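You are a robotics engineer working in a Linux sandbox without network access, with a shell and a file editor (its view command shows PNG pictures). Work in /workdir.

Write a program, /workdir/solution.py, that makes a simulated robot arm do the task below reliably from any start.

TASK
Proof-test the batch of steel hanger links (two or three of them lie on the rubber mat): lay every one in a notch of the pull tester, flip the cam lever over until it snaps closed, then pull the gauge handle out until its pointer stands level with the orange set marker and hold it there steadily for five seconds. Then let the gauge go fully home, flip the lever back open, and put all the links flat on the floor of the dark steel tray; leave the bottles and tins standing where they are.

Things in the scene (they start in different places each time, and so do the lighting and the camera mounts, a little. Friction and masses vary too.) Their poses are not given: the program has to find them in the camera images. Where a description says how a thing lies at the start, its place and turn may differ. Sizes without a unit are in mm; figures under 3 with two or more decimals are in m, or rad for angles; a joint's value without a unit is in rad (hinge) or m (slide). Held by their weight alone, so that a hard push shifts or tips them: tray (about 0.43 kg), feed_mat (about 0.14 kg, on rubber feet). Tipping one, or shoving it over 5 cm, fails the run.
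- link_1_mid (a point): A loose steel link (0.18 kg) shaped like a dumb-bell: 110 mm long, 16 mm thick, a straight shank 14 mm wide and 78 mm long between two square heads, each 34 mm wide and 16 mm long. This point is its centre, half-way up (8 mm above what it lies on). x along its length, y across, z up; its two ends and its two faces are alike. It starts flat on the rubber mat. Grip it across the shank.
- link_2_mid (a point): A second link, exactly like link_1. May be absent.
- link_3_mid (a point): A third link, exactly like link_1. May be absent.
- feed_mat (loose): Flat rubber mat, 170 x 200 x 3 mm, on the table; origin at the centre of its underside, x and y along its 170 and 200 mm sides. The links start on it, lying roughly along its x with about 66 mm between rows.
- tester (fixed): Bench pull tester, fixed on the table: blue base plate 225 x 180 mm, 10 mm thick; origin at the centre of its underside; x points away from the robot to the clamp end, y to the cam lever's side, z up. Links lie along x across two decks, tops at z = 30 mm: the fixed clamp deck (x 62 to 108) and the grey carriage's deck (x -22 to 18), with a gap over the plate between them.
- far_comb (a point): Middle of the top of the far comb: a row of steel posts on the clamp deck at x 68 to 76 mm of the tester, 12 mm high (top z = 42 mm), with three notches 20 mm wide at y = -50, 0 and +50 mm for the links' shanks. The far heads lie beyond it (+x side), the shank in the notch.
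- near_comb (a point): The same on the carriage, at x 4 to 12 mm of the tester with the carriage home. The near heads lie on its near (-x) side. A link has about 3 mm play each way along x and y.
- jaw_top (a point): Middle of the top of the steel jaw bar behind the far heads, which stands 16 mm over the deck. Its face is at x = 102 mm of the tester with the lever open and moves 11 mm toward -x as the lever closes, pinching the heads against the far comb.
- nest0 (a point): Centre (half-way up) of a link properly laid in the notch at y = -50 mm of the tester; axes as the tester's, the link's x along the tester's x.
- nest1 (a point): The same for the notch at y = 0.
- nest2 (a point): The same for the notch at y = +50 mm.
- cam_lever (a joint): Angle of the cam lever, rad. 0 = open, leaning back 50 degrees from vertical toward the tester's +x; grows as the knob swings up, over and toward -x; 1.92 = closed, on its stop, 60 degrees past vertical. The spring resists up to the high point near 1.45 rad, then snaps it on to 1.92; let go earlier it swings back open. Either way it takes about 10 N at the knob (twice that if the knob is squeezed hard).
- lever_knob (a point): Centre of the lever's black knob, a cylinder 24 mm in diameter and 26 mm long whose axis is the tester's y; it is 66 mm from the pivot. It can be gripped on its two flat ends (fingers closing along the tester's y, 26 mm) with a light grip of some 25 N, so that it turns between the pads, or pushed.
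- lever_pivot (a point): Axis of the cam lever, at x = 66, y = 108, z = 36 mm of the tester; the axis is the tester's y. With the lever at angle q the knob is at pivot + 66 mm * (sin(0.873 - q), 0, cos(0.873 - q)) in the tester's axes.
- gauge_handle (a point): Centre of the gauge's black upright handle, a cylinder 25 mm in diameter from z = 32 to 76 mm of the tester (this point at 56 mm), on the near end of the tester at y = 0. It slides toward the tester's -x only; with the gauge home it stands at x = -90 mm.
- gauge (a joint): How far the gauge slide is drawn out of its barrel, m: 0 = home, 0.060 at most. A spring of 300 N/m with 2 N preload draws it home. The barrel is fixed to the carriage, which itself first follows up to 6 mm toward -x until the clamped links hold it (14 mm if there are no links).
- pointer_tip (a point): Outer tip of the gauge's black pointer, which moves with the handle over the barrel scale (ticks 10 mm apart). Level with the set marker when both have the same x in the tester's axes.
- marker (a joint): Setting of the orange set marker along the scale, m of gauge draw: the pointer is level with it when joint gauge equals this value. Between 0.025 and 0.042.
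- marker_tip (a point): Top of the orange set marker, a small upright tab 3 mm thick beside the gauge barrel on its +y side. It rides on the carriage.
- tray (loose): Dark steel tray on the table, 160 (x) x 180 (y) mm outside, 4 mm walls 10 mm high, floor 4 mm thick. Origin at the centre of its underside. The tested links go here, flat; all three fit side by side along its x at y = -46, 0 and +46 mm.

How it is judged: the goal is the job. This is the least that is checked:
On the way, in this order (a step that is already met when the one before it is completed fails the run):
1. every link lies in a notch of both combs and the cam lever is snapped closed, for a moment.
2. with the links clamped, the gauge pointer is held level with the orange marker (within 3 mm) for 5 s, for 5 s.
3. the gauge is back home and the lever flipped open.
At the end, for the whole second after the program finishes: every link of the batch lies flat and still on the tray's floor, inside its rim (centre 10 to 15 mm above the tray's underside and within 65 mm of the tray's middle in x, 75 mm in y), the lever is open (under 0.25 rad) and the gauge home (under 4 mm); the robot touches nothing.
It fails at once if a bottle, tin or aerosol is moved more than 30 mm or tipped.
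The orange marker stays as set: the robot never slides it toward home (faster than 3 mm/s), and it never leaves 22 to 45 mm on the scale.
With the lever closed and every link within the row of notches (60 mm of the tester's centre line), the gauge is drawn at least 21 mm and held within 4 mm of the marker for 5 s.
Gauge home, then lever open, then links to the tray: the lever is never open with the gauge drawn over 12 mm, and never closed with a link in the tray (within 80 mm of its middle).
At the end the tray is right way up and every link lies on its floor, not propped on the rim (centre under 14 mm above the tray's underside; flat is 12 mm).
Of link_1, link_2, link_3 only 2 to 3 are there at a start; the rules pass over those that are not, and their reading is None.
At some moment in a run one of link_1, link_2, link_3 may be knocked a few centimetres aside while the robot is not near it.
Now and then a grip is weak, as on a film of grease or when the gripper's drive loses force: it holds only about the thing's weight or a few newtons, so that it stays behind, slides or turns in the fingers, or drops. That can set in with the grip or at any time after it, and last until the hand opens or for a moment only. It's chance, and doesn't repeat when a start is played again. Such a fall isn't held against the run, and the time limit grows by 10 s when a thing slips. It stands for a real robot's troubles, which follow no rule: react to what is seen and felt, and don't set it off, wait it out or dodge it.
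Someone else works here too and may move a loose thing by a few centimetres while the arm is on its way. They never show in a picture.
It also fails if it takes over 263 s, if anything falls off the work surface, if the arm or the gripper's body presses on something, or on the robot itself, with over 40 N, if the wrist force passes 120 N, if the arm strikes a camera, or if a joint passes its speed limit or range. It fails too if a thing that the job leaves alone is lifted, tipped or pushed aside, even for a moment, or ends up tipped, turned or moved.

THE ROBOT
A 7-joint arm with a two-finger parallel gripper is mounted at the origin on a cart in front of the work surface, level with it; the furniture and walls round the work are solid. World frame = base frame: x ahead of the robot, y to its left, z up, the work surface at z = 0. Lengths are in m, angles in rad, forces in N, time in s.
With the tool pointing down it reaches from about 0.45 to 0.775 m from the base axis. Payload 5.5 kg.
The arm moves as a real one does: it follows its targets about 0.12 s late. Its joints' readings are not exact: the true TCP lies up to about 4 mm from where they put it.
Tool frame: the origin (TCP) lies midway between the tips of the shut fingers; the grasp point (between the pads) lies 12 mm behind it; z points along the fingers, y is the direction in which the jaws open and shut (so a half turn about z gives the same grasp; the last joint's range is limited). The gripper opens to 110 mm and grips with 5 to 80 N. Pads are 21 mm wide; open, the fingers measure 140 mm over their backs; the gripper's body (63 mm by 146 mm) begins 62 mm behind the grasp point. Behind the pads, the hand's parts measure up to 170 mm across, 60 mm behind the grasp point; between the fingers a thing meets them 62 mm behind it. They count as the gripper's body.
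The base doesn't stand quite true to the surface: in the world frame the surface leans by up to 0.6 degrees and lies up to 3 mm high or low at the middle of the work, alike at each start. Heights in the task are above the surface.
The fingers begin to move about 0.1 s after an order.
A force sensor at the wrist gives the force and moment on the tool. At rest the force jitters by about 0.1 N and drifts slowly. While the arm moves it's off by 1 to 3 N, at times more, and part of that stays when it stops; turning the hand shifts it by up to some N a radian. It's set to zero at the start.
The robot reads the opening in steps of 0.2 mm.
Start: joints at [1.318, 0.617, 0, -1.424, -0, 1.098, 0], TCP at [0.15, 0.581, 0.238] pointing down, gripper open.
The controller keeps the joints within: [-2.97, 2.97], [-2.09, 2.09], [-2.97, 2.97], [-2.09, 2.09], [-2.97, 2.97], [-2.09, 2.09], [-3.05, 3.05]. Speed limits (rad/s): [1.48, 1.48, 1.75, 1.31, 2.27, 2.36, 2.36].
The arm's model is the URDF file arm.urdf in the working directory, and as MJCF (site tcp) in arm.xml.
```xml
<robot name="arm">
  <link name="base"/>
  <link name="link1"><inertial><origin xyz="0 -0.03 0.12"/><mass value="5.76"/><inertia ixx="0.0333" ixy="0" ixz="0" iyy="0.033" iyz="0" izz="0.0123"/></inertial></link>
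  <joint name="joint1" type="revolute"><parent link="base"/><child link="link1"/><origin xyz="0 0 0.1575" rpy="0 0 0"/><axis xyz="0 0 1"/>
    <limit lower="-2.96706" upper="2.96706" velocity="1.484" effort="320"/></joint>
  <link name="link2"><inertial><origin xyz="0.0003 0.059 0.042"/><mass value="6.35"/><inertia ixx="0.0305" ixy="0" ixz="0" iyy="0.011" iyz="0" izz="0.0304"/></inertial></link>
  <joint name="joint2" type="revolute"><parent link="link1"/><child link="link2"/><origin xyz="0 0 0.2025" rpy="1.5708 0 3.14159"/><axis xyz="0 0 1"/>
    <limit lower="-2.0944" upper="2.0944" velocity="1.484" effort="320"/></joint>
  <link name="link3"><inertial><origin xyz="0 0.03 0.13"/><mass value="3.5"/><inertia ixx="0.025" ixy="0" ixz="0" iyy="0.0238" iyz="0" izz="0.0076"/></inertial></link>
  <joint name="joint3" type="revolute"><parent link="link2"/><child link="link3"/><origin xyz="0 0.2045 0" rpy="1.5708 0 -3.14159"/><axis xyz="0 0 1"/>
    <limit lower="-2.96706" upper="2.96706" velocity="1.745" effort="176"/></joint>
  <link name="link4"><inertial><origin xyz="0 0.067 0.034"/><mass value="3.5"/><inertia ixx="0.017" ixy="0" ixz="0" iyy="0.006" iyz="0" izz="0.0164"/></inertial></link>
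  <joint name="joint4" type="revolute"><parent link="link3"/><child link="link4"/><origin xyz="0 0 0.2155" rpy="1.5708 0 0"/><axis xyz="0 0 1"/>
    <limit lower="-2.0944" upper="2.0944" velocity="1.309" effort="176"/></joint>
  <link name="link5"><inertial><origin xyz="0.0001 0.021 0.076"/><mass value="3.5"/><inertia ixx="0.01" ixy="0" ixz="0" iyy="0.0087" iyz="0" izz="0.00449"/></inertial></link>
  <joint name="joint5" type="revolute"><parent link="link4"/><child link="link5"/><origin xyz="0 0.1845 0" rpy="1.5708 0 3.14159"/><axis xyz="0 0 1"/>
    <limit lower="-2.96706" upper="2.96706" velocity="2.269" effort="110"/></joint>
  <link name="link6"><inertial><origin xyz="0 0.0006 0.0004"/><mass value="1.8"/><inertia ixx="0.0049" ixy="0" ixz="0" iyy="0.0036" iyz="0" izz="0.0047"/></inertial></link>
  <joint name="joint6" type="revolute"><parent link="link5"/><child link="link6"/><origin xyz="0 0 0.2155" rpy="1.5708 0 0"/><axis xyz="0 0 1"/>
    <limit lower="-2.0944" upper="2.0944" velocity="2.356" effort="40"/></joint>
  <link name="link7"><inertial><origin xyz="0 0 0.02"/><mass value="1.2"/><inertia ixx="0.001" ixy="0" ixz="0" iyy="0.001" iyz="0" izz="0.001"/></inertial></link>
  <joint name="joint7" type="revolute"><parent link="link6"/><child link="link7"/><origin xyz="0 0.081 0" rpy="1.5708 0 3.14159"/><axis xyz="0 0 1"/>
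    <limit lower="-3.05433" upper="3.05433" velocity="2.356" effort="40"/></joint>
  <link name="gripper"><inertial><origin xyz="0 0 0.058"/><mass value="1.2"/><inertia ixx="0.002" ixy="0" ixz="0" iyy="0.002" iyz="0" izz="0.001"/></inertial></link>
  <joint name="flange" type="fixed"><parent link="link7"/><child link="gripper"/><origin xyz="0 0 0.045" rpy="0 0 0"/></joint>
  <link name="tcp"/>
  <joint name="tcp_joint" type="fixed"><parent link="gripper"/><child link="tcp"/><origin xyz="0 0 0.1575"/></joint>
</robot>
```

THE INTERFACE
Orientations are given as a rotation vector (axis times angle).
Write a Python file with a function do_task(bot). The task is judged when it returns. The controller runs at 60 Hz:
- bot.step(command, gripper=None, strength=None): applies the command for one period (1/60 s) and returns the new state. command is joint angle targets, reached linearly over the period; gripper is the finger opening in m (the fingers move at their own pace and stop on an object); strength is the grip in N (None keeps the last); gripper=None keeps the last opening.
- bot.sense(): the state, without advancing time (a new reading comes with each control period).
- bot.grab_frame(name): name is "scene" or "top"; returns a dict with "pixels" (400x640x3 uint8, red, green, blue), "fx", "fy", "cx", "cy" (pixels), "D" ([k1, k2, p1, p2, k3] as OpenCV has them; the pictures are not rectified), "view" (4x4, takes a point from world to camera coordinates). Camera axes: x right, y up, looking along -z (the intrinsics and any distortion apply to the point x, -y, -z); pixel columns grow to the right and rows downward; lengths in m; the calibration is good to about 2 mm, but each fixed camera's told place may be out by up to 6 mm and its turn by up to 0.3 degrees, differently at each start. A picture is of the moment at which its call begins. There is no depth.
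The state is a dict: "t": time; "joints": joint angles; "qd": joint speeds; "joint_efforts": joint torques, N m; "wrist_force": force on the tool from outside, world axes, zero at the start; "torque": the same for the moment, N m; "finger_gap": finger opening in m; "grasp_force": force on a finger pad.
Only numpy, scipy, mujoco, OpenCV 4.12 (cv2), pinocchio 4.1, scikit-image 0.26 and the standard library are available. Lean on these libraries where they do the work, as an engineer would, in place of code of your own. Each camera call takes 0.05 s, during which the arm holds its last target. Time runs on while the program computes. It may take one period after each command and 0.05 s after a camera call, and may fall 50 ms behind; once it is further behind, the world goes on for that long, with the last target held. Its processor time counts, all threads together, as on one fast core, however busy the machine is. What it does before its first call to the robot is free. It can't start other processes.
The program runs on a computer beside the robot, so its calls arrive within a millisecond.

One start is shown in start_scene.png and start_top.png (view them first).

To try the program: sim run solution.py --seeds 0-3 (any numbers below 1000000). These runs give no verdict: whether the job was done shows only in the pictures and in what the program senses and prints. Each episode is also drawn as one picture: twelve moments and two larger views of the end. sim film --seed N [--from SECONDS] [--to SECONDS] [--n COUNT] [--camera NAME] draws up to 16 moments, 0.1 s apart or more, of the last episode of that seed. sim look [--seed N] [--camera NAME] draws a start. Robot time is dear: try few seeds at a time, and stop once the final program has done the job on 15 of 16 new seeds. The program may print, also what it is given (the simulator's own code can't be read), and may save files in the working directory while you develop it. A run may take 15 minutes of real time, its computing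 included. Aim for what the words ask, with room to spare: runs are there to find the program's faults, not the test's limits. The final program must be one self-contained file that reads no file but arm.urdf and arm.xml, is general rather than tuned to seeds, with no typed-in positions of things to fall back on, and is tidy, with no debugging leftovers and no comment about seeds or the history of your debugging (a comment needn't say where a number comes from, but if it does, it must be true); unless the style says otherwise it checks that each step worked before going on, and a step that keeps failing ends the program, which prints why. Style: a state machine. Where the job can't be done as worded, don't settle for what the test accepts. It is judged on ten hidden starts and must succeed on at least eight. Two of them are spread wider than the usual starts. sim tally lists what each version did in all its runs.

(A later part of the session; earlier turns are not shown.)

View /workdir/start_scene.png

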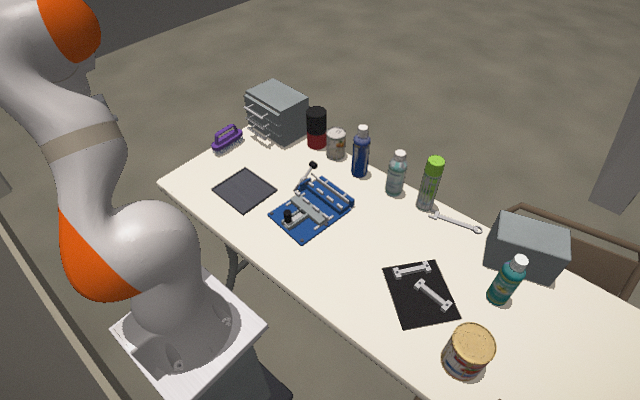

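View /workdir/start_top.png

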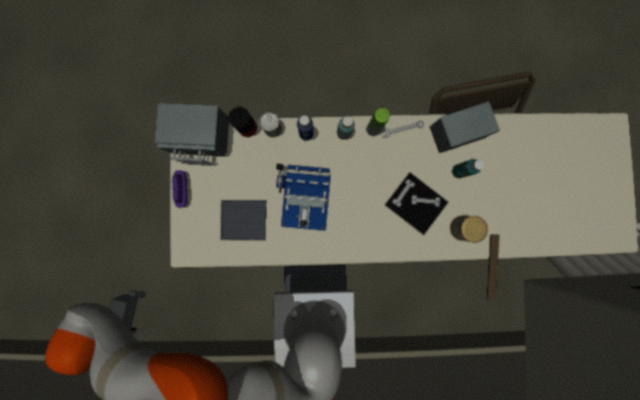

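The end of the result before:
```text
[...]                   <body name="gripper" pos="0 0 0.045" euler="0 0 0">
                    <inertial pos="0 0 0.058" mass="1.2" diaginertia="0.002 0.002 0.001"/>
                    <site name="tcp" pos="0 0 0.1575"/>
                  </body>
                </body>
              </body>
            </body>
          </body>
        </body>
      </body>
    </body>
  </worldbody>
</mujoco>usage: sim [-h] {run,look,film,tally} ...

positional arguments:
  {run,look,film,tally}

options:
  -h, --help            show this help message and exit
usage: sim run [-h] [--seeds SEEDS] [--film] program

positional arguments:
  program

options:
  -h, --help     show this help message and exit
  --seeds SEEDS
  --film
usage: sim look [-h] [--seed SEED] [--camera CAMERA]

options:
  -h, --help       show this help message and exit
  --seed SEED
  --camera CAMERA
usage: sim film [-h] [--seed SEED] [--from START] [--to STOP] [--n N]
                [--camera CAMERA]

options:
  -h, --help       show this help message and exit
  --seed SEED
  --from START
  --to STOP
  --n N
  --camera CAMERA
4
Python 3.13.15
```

```bash
cd /workdir; for s in 0 1 2; do sim look --seed $s; done; sim look --seed 0 --camera foo; ls pics; sim tally
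```

```text
picture: /workdir/pics/look_1.png
picture: /workdir/pics/look_2.png
picture: /workdir/pics/look_3.png
look_1.png
look_2.png
look_3.png
no runs yet
refused: cameras: scene, top
```

View /workdir/pics/look_1.png

View /workdir/pics/look_2.png

View /workdir/pics/look_3.png

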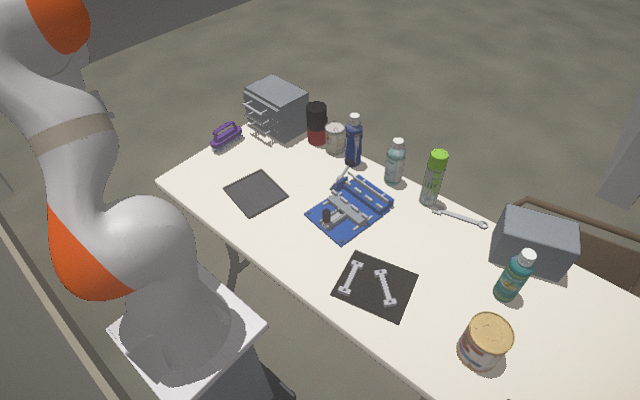

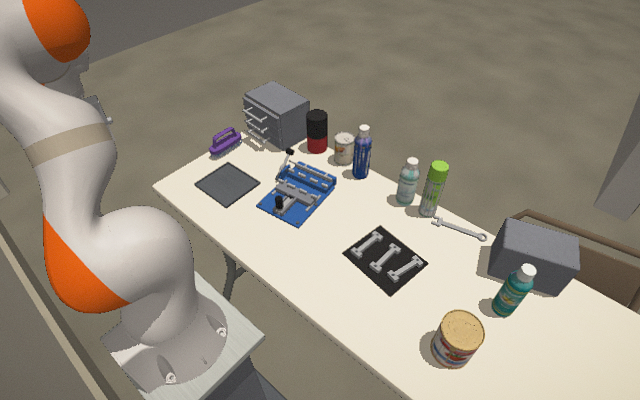

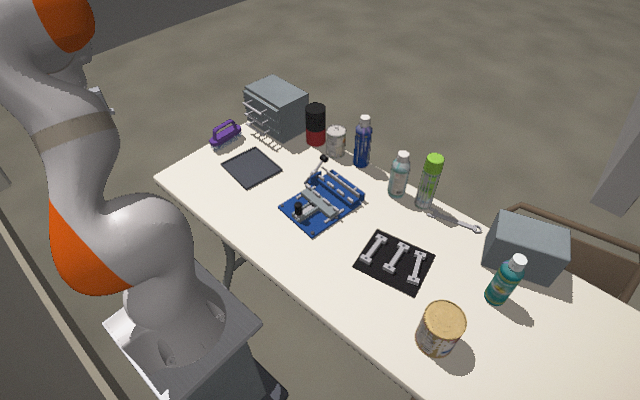

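```bash
cd /workdir; mkdir -p dev data; cat > dev/cap.py <<'E'
import pickle, glob, numpy as np
def do_task(bot):
    s=bot.sense(); out={'state':s}
    for n in ('scene','top'):
        out[n]=[bot.grab_frame(n) for _ in range(6)]
    f=out['scene'][0]
    k=len(glob.glob('/workdir/data/cap_*.pkl'))
    key=int(abs(np.array(f['view'])[0,3])*1e6)
    pickle.dump(out,open(f'data/cap_{key}.pkl','wb'))
    print(key,s)
    for n in ('scene','top'):
        f=out[n][0]; print({k:v for k,v in f.items() if k!='pixels'}, np.linalg.inv(f['view'])[:3,3])
E
sim run dev/cap.py --seeds 0-1; ls data pics
```

```text
seed 0: ran (1.9 s)
  peaks (forces smoothed over 0.04 s; joint_speed as a share of its limit): {'wrist_N': 0.02, 'joint_speed': 0.0}
  printed:
    361517 {'t': 0.0, 'joints': array([ 1.31799784e+00,  6.17298973e-01,  4.24765355e-06, -1.42439863e+00,
           -5.80988726e-08,  1.09829245e+00,  4.22706610e-06]), 'qd': array([-1.30929775e-03, -6.96584766e-04, -1.25872691e-03, -5.80371605e-04,
            7.80871791e-04,  1.61032550e-03,  4.82332807e-05]), 'joint_efforts': array([-1.23753225e-01, -6.03817524e+01, -5.54602707e-01,  2.47253740e+01,
           -6.40205862e-01,  2.80023092e-03,  3.74704504e-02]), 'wrist_force': array([0., 0., 0.]), 'torque': array([-0.0039634 , -0.00256367, -0.00596158]), 'grasp_force': 0.0, 'finger_gap': 0.11051699999999999}
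    {'fx': 372.51844419344434, 'fy': 372.51844419344434, 'cx': 323.22492455123137, 'cy': 201.85522550152655, 'D': array([-0.06584015,  0.        ,  0.        ,  0.        ,  0.        ]), 'view': array([[ 0.64370898, -0.76476534, -0.027798  , -0.36151773],
           [ 0.56661774,  0.45188186,  0.68901895, -0.33050039],
           [-0.5143764 , -0.45927853,  0.72421002, -0.96806326],
           [ 0.        ,  0.        ,  0.        ,  1.        ]])} [-0.0779693  -0.57173977  0.91875268]
    {'fx': 349.5387436001412, 'fy': 349.5387436001412, 'cx': 318.3759001751283, 'cy': 195.31685703682518, 'D': array([-0.05886247,  0.        ,  0.        ,  0.        ,  0.        ]), 'view': array([[ 0.0026879 , -0.99999134, -0.00317823, -0.00854501],
           [ 0.99827226,  0.0024967 ,  0.05870486, -0.55159253],
           [-0.05869641, -0.00333054,  0.99827032, -1.36067576],
           [ 0.        ,  0.        ,  0.        ,  1.        ]])} [ 0.4707957  -0.01169956  1.39067624]
seed 1: ran (1.9 s)
  peaks (forces smoothed over 0.04 s; joint_speed as a share of its limit): {'wrist_N': 0.02, 'joint_speed': 0.0}
  printed:
    372447 {'t': 0.0, 'joints': array([ 1.31800057e+00,  6.17301474e-01,  4.40545505e-07, -1.42440135e+00,
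            7.13068365e-07,  1.09829967e+00, -1.16880886e-06]), 'qd': array([-0.00111973, -0.00021514,  0.0012146 ,  0.00054112,  0.0009436 ,
            0.0006263 ,  0.00041964]), 'joint_efforts': array([-1.18299701e-01, -6.03411730e+01, -5.35094709e-01,  2.47736793e+01,
           -6.04058244e-01,  1.83855648e-02,  3.68350860e-02]), 'wrist_force': array([0., 0., 0.]), 'torque': array([ 0.00588295, -0.01345991,  0.00398225]), 'grasp_force': 0.0, 'finger_gap': 0.11051699999999999}
    {'fx': 372.51844419344434, 'fy': 372.51844419344434, 'cx': 323.22492455123137, 'cy': 201.85522550152655, 'D': array([-0.06584015,  0.        ,  0.        ,  0.        ,  0.        ]), 'view': array([[ 0.65288124, -0.75742902, -0.00688325, -0.37244728],
           [ 0.54643316,  0.46467711,  0.69676824, -0.3511691 ],
           [-0.524554  , -0.45866815,  0.71726329, -0.94718908],
           [ 0.        ,  0.        ,  0.        ,  1.        ]])} [-0.06179754 -0.55336759  0.92150379]
    {'fx': 349.5387436001412, 'fy': 349.5387436001412, 'cx': 318.3759001751283, 'cy': 195.31685703682518, 'D': array([-0.05886247,  0.        ,  0.        ,  0.        ,  0.        ]), 'view': array([[-1.93096251e-02, -9.99812833e-01,  1.19915162e-03,
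            -1.49405513e-02],
           [ 9.99231085e-01, -1.92574280e-02,  3.41524676e-02,
            -5.17979983e-01],
           [-3.41229828e-02,  1.85770092e-03,  9.99415915e-01,
            -1.36923419e+00],
           [ 0.00000000e+00,  0.00000000e+00,  0.00000000e+00,
             1.00000000e+00]])} [ 0.47057085 -0.02236909  1.38614265]
2 run
data:
cap_361517.pkl
cap_372447.pkl

pics:
look_1.png
look_2.png
look_3.png
```

```bash
cd /workdir; sim run dev/cap.py --seeds 2-13 | grep -E "^seed|^    [0-9]+ " | cut -c1-30; cat > dev/mont.py <<'E'
import pickle,glob,os,cv2,numpy as np
fs=sorted(glob.glob('data/cap_*.pkl'),key=os.path.getmtime)
for i,f in enumerate(fs): os.rename(f,f'data/s{i}.pkl')
E
python dev/mont.py; cat > dev/z.py <<'E'
import pickle,cv2,numpy as np
d=pickle.load(open('data/s1.pkl','rb'))
for n in ('scene','top'):
    a=np.array([f['pixels'] for f in d[n]]).astype(float); print(n,a.std(0).mean())
a=np.mean([f['pixels'] for f in d['scene']],0).astype(np.uint8)
cv2.imwrite('pics/z1.png',cv2.resize(a[138:233,248:348,::-1],None,fx=10,fy=10,interpolation=cv2.INTER_NEAREST))
a=np.mean([f['pixels'] for f in d['top']],0).astype(np.uint8)
cv2.imwrite('pics/z2.png',cv2.resize(a[130:260,190:450,::-1],None,fx=6,fy=6,interpolation=cv2.INTER_CUBIC))
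E
python dev/z.py
```

View /workdir/pics/z1.png

View /workdir/pics/z2.png

```text
seed 2: ran (1.9 s)
    375030 {'t': 0.0, 'joints'
seed 3: ran (1.9 s)
    373313 {'t': 0.0, 'joints'
seed 4: ran (1.9 s)
    373337 {'t': 0.0, 'joints'
seed 5: ran (1.9 s)
    362201 {'t': 0.0, 'joints'
seed 6: ran (1.9 s)
    361993 {'t': 0.0, 'joints'
seed 7: ran (1.9 s)
    369073 {'t': 0.0, 'joints'
seed 8: ran (1.9 s)
    378071 {'t': 0.0, 'joints'
seed 9: ran (1.9 s)
    358788 {'t': 0.0, 'joints'
seed 10: ran (1.9 s)
    375024 {'t': 0.0, 'joints'
seed 11: ran (1.9 s)
    357401 {'t': 0.0, 'joints'
seed 12: ran (1.9 s)
    373143 {'t': 0.0, 'joints'
seed 13: ran (1.9 s)
    377534 {'t': 0.0, 'joints'
scene 1.5175410042481463
top 1.7635315246622383
```

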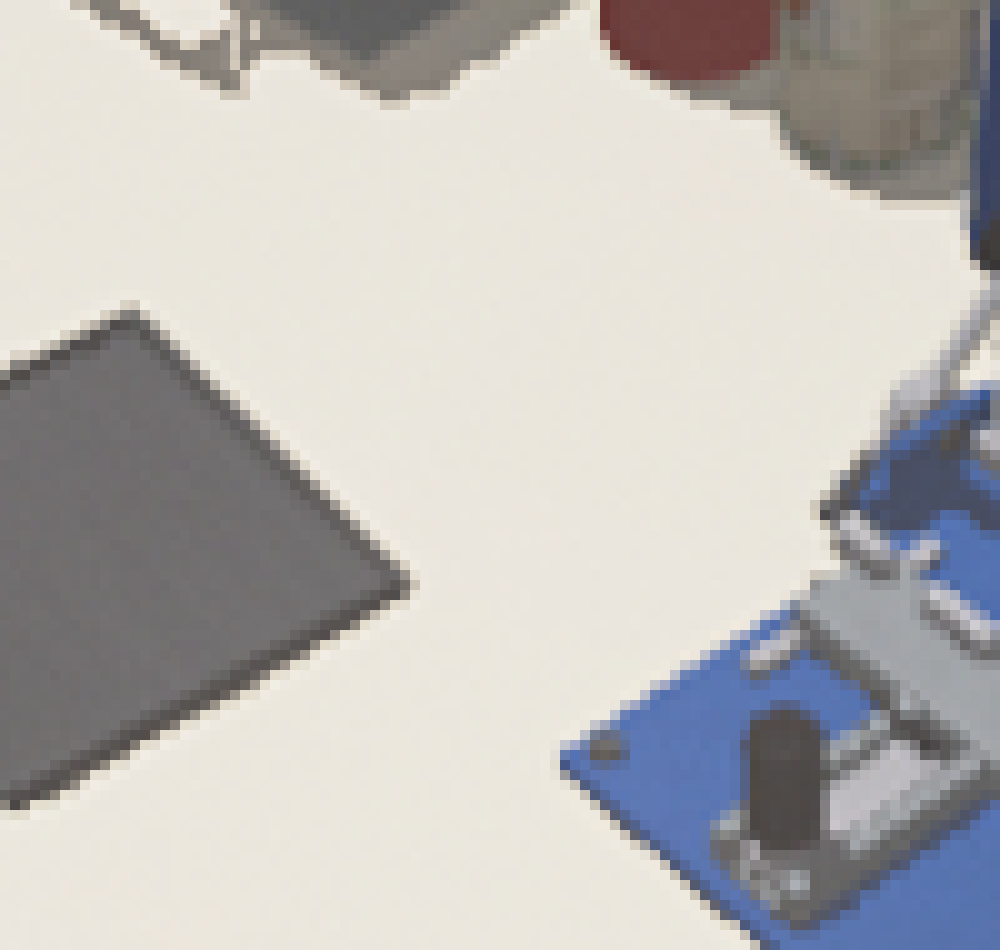

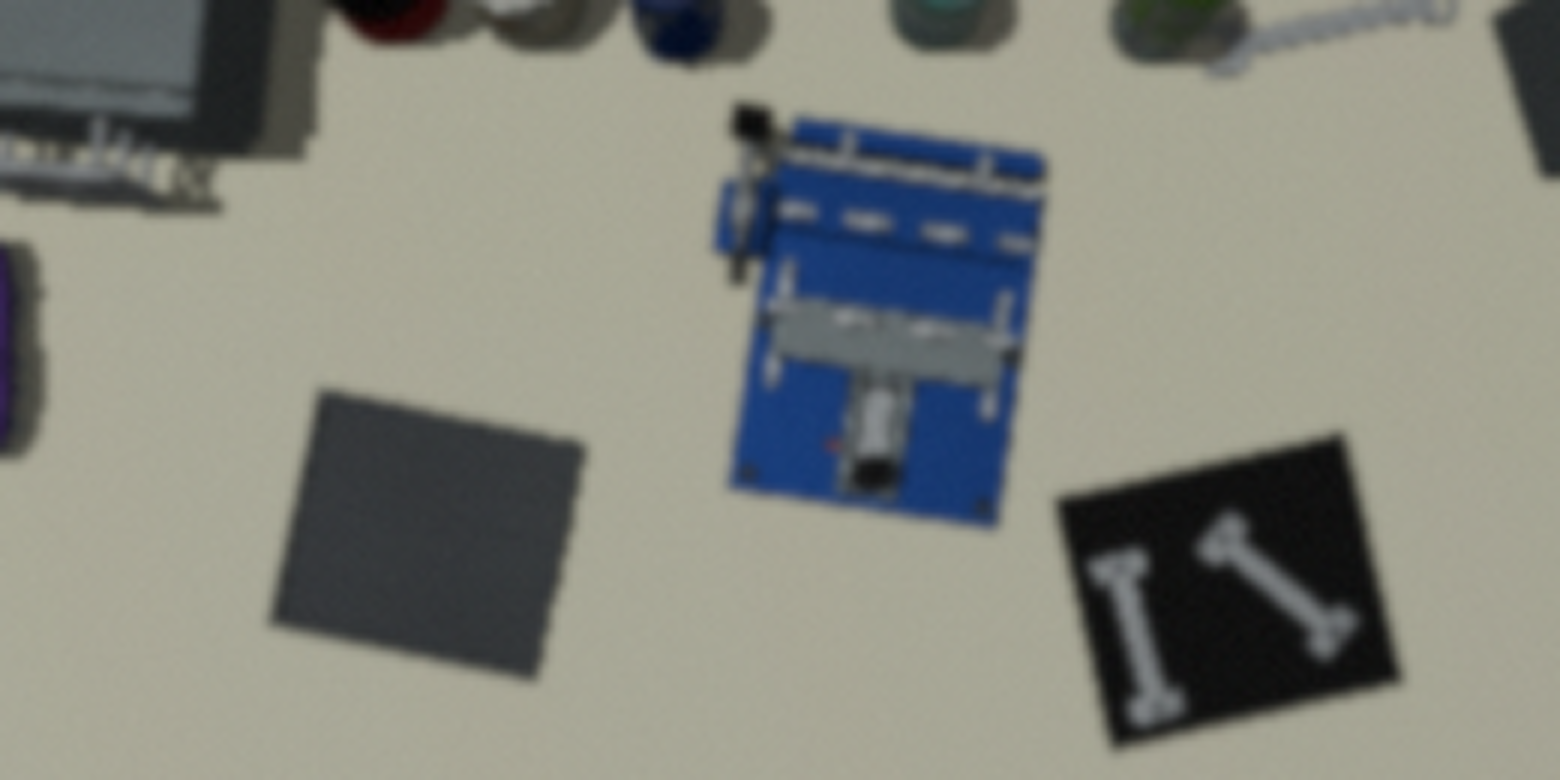

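```bash
cd /workdir; cat > dev/z.py <<'E'
import pickle,cv2,numpy as np,glob,os
keys=[361517,372447,375030,373313,373337,362201,361993,369073,378071,358788,375024,357401,373143,377534]
for f in glob.glob('data/s*.pkl'):
    d=pickle.load(open(f,'rb')); k=int(abs(np.array(d['scene'][0]['view'])[0,3])*1e6)
    os.rename(f,f'data/seed{keys.index(k)}.pkl')
T=[];S=[]
for i in range(14):
    d=pickle.load(open(f'data/seed{i}.pkl','rb'))
    a=np.mean([f['pixels'] for f in d['top']],0).astype(np.uint8)
    T.append(cv2.resize(a[90:280,150:530,::-1],None,fx=1.4,fy=1.4,interpolation=cv2.INTER_CUBIC))
    a=np.mean([f['pixels'] for f in d['scene']],0).astype(np.uint8)
    m=(a[...,2].astype(int)-a[...,0]>45).astype(np.uint8)
    n,l,st,c=cv2.connectedComponentsWithStats(cv2.dilate(m,np.ones((5,5))));j=1+np.argmax(st[1:,4]);x,y=c[j].astype(int)
    S.append(cv2.resize(a[y-50:y+40,x-50:x+50,::-1],None,fx=5,fy=5,interpolation=cv2.INTER_CUBIC))
T.append(T[0]*0)
cv2.imwrite('pics/z1.png',np.vstack([np.hstack(T[i:i+3]) for i in range(0,15,3)]))
cv2.imwrite('pics/z2.png',np.vstack([np.hstack(S[i:i+4]) for i in range(0,12,4)]))
E
python dev/z.py
```

View /workdir/pics/z1.png

View /workdir/pics/z2.png

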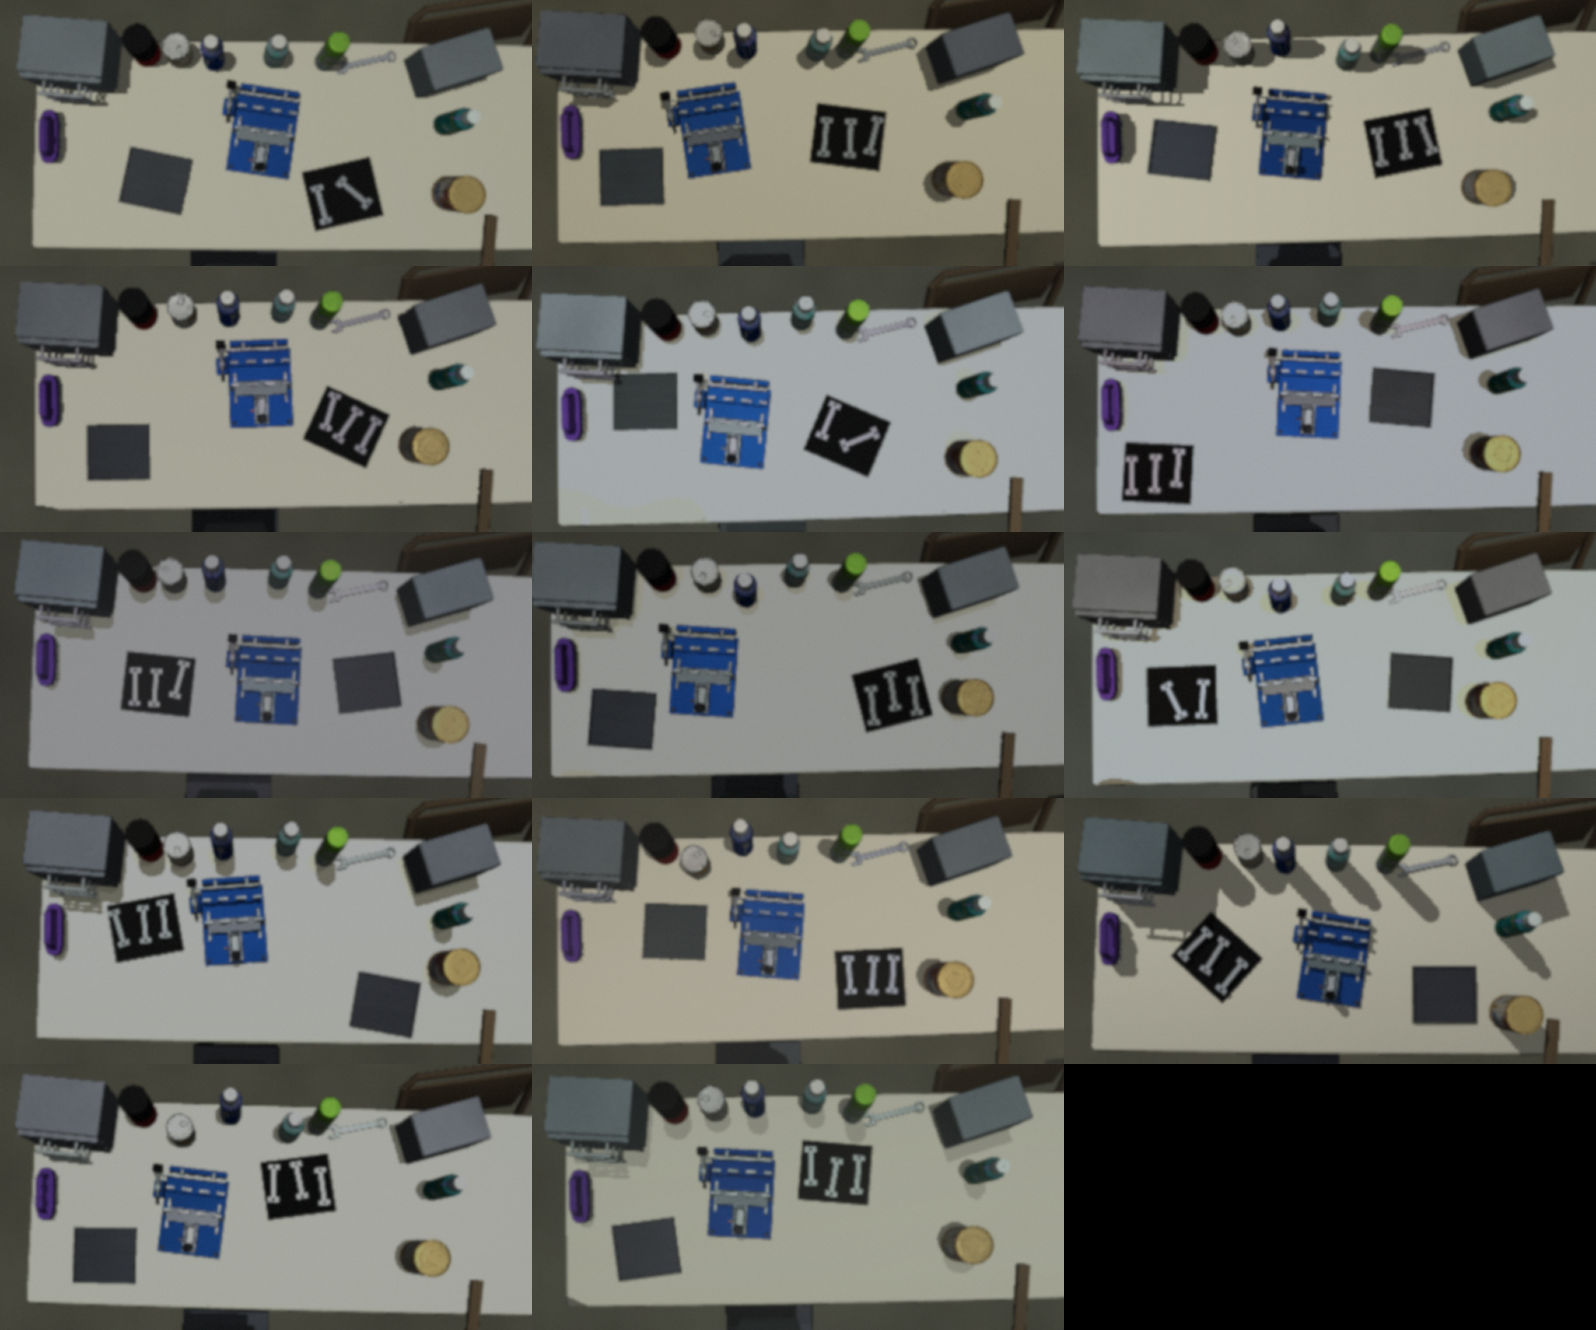

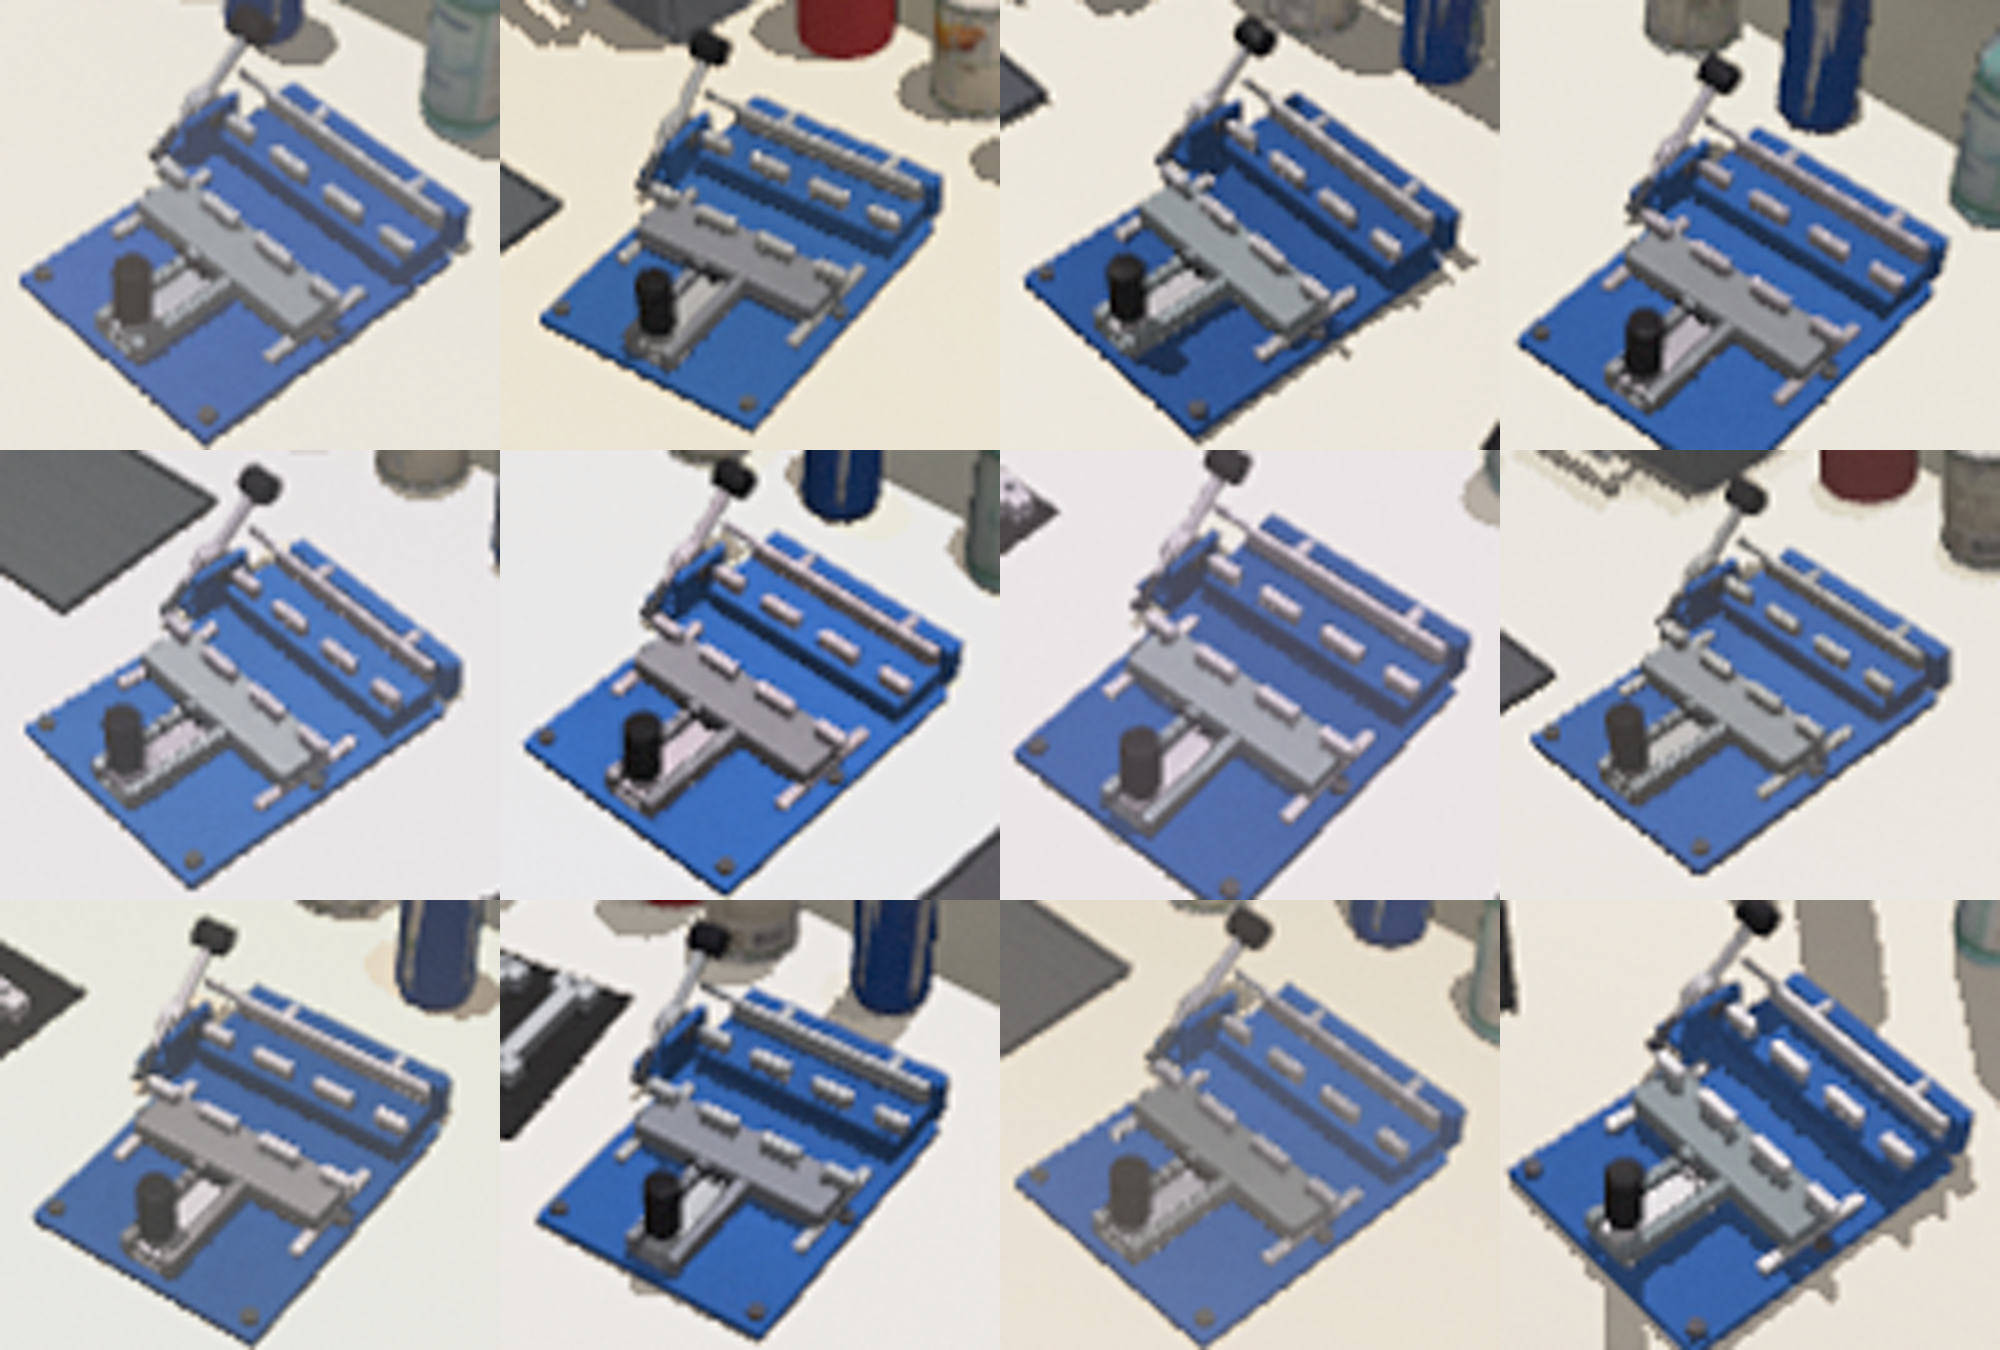

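```bash
cd /workdir; cat > dev/v0.py <<'E'
import pickle,cv2,numpy as np
from scipy.optimize import least_squares
from scipy.ndimage import map_coordinates
def proj(f,P):
    V=np.array(f['view']);c=P@V[:3,:3].T+V[:3,3]
    x=c[...,0]/-c[...,2];y=c[...,1]/c[...,2];k=1+f['D'][0]*(x*x+y*y)
    return np.stack([f['fx']*x*k+f['cx'],f['fy']*y*k+f['cy']],-1)
def W(p,L):
    c,s=np.cos(p[2]),np.sin(p[2]);L=np.asarray(L,float)
    return np.stack([p[0]+c*L[...,0]-s*L[...,1],p[1]+s*L[...,0]+c*L[...,1],L[...,2]],-1)
def rect(f,img,p,xs,ys,z,interp=cv2.INTER_CUBIC):
    X,Y=np.meshgrid(xs,ys,indexing='ij');uv=proj(f,W(p,np.stack([X,Y,X*0+z],-1))).astype(np.float32)
    return cv2.remap(img.astype(np.float32),uv[...,0],uv[...,1],interp)
def load(i,n):
    d=pickle.load(open(f'data/seed{i}.pkl','rb'));return d[n][0],np.mean([f['pixels'] for f in d[n]],0)
def coarse(f,a):
    xs=np.arange(.3,.9,.002);ys=np.arange(-.5,.5,.002)
    r=rect(f,a,(0,0,0),xs,ys,.01);m=((r[...,2]-r[...,0])>35).astype(np.uint8)
    m=cv2.morphologyEx(m,cv2.MORPH_CLOSE,np.ones((9,9)));m=cv2.morphologyEx(m,cv2.MORPH_OPEN,np.ones((5,5)))
    cs,_=cv2.findContours(m,0,1);c=max(cs,key=cv2.contourArea);m[:]=0;cv2.drawContours(m,[c],0,1,-1)
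    i,j=np.nonzero(m);return np.array([xs[i].mean(),ys[j].mean(),0])
def fit(f,a,p):
    B=a[...,2]-a[...,0]
    E=[((-.1125,y),(-1,0)) for y in np.r_[-.07:-.03:.004,.03:.07:.004]]+[((x,s*.09),(0,s)) for x in np.r_[-.095:-.03:.004] for s in(-1,1)]+[((x,-.09),(0,-1)) for x in np.r_[.02:.05:.004]]
    P=np.array([(*e[0],.01) for e in E]);N=np.array([(*e[1],0) for e in E],float)
    for R in(.03,.02,.012,.009,.009):
        t=np.linspace(-R,R,61);uv=proj(f,W(p,P[:,None]+N[:,None]*t[:,None]))
        v=map_coordinates(B,[uv[...,1],uv[...,0]],order=1);g=np.maximum(-np.diff(v,axis=1),0)**2
        o=(g*(t[1:]+t[:-1])/2).sum(1)/g.sum(1);Q=W(p,P+N*o[:,None])
        def res(q):
            n=W((0,0,q[2]),N);return ((Q-W(q,P))*n).sum(1)-q[3]
        r=least_squares(res,[*p[:3],0],loss='soft_l1',f_scale=.001);p=r.x
    return p
if __name__=='__main__':
    xs=np.arange(.14,-.14,-.0003);ys=np.arange(.14,-.11,-.0003);A=[];M=[];PP=[]
    for i in range(14):
        f,a=load(i,'top');p=fit(f,a,coarse(f,a));PP.append(p);print(i,p.round(4))
        A.append(rect(f,a,p,xs,ys,.035))
        M.append(rect(f,a,p,np.arange(-.01,-.12,-.0003),np.arange(.05,-.03,-.0003),.035,cv2.INTER_NEAREST))
    np.save('data/pp.npy',PP)
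    cv2.imwrite('pics/z1.png',np.clip(np.mean(A,0)[...,::-1]*1.4,0,255))
    cv2.imwrite('pics/z2.png',np.clip(np.vstack([np.hstack(M[:7]),np.hstack(M[7:])])[...,::-1]*1.5,0,255))
E
python dev/v0.py
```

View /workdir/pics/z1.png

View /workdir/pics/z2.png

```text
0 [ 0.6356 -0.089  -0.1404 -0.001 ]
1 [ 0.6127  0.135   0.1336 -0.0009]
/workdir/dev/v0.py:29: RuntimeWarning: invalid value encountered in divide
  o=(g*(t[1:]+t[:-1])/2).sum(1)/g.sum(1);Q=W(p,P+N*o[:,None])
Traceback (most recent call last):
  File "/workdir/dev/v0.py", line 37, in <module>
    f,a=load(i,'top');p=fit(f,a,coarse(f,a));PP.append(p);print(i,p.round(4))
                        ~~~^^^^^^^^^^^^^^^^^
  File "/workdir/dev/v0.py", line 32, in fit
    r=least_squares(res,[*p[:3],0],loss='soft_l1',f_scale=.001);p=r.x
ValueError: Residuals are not finite in the initial point.
```

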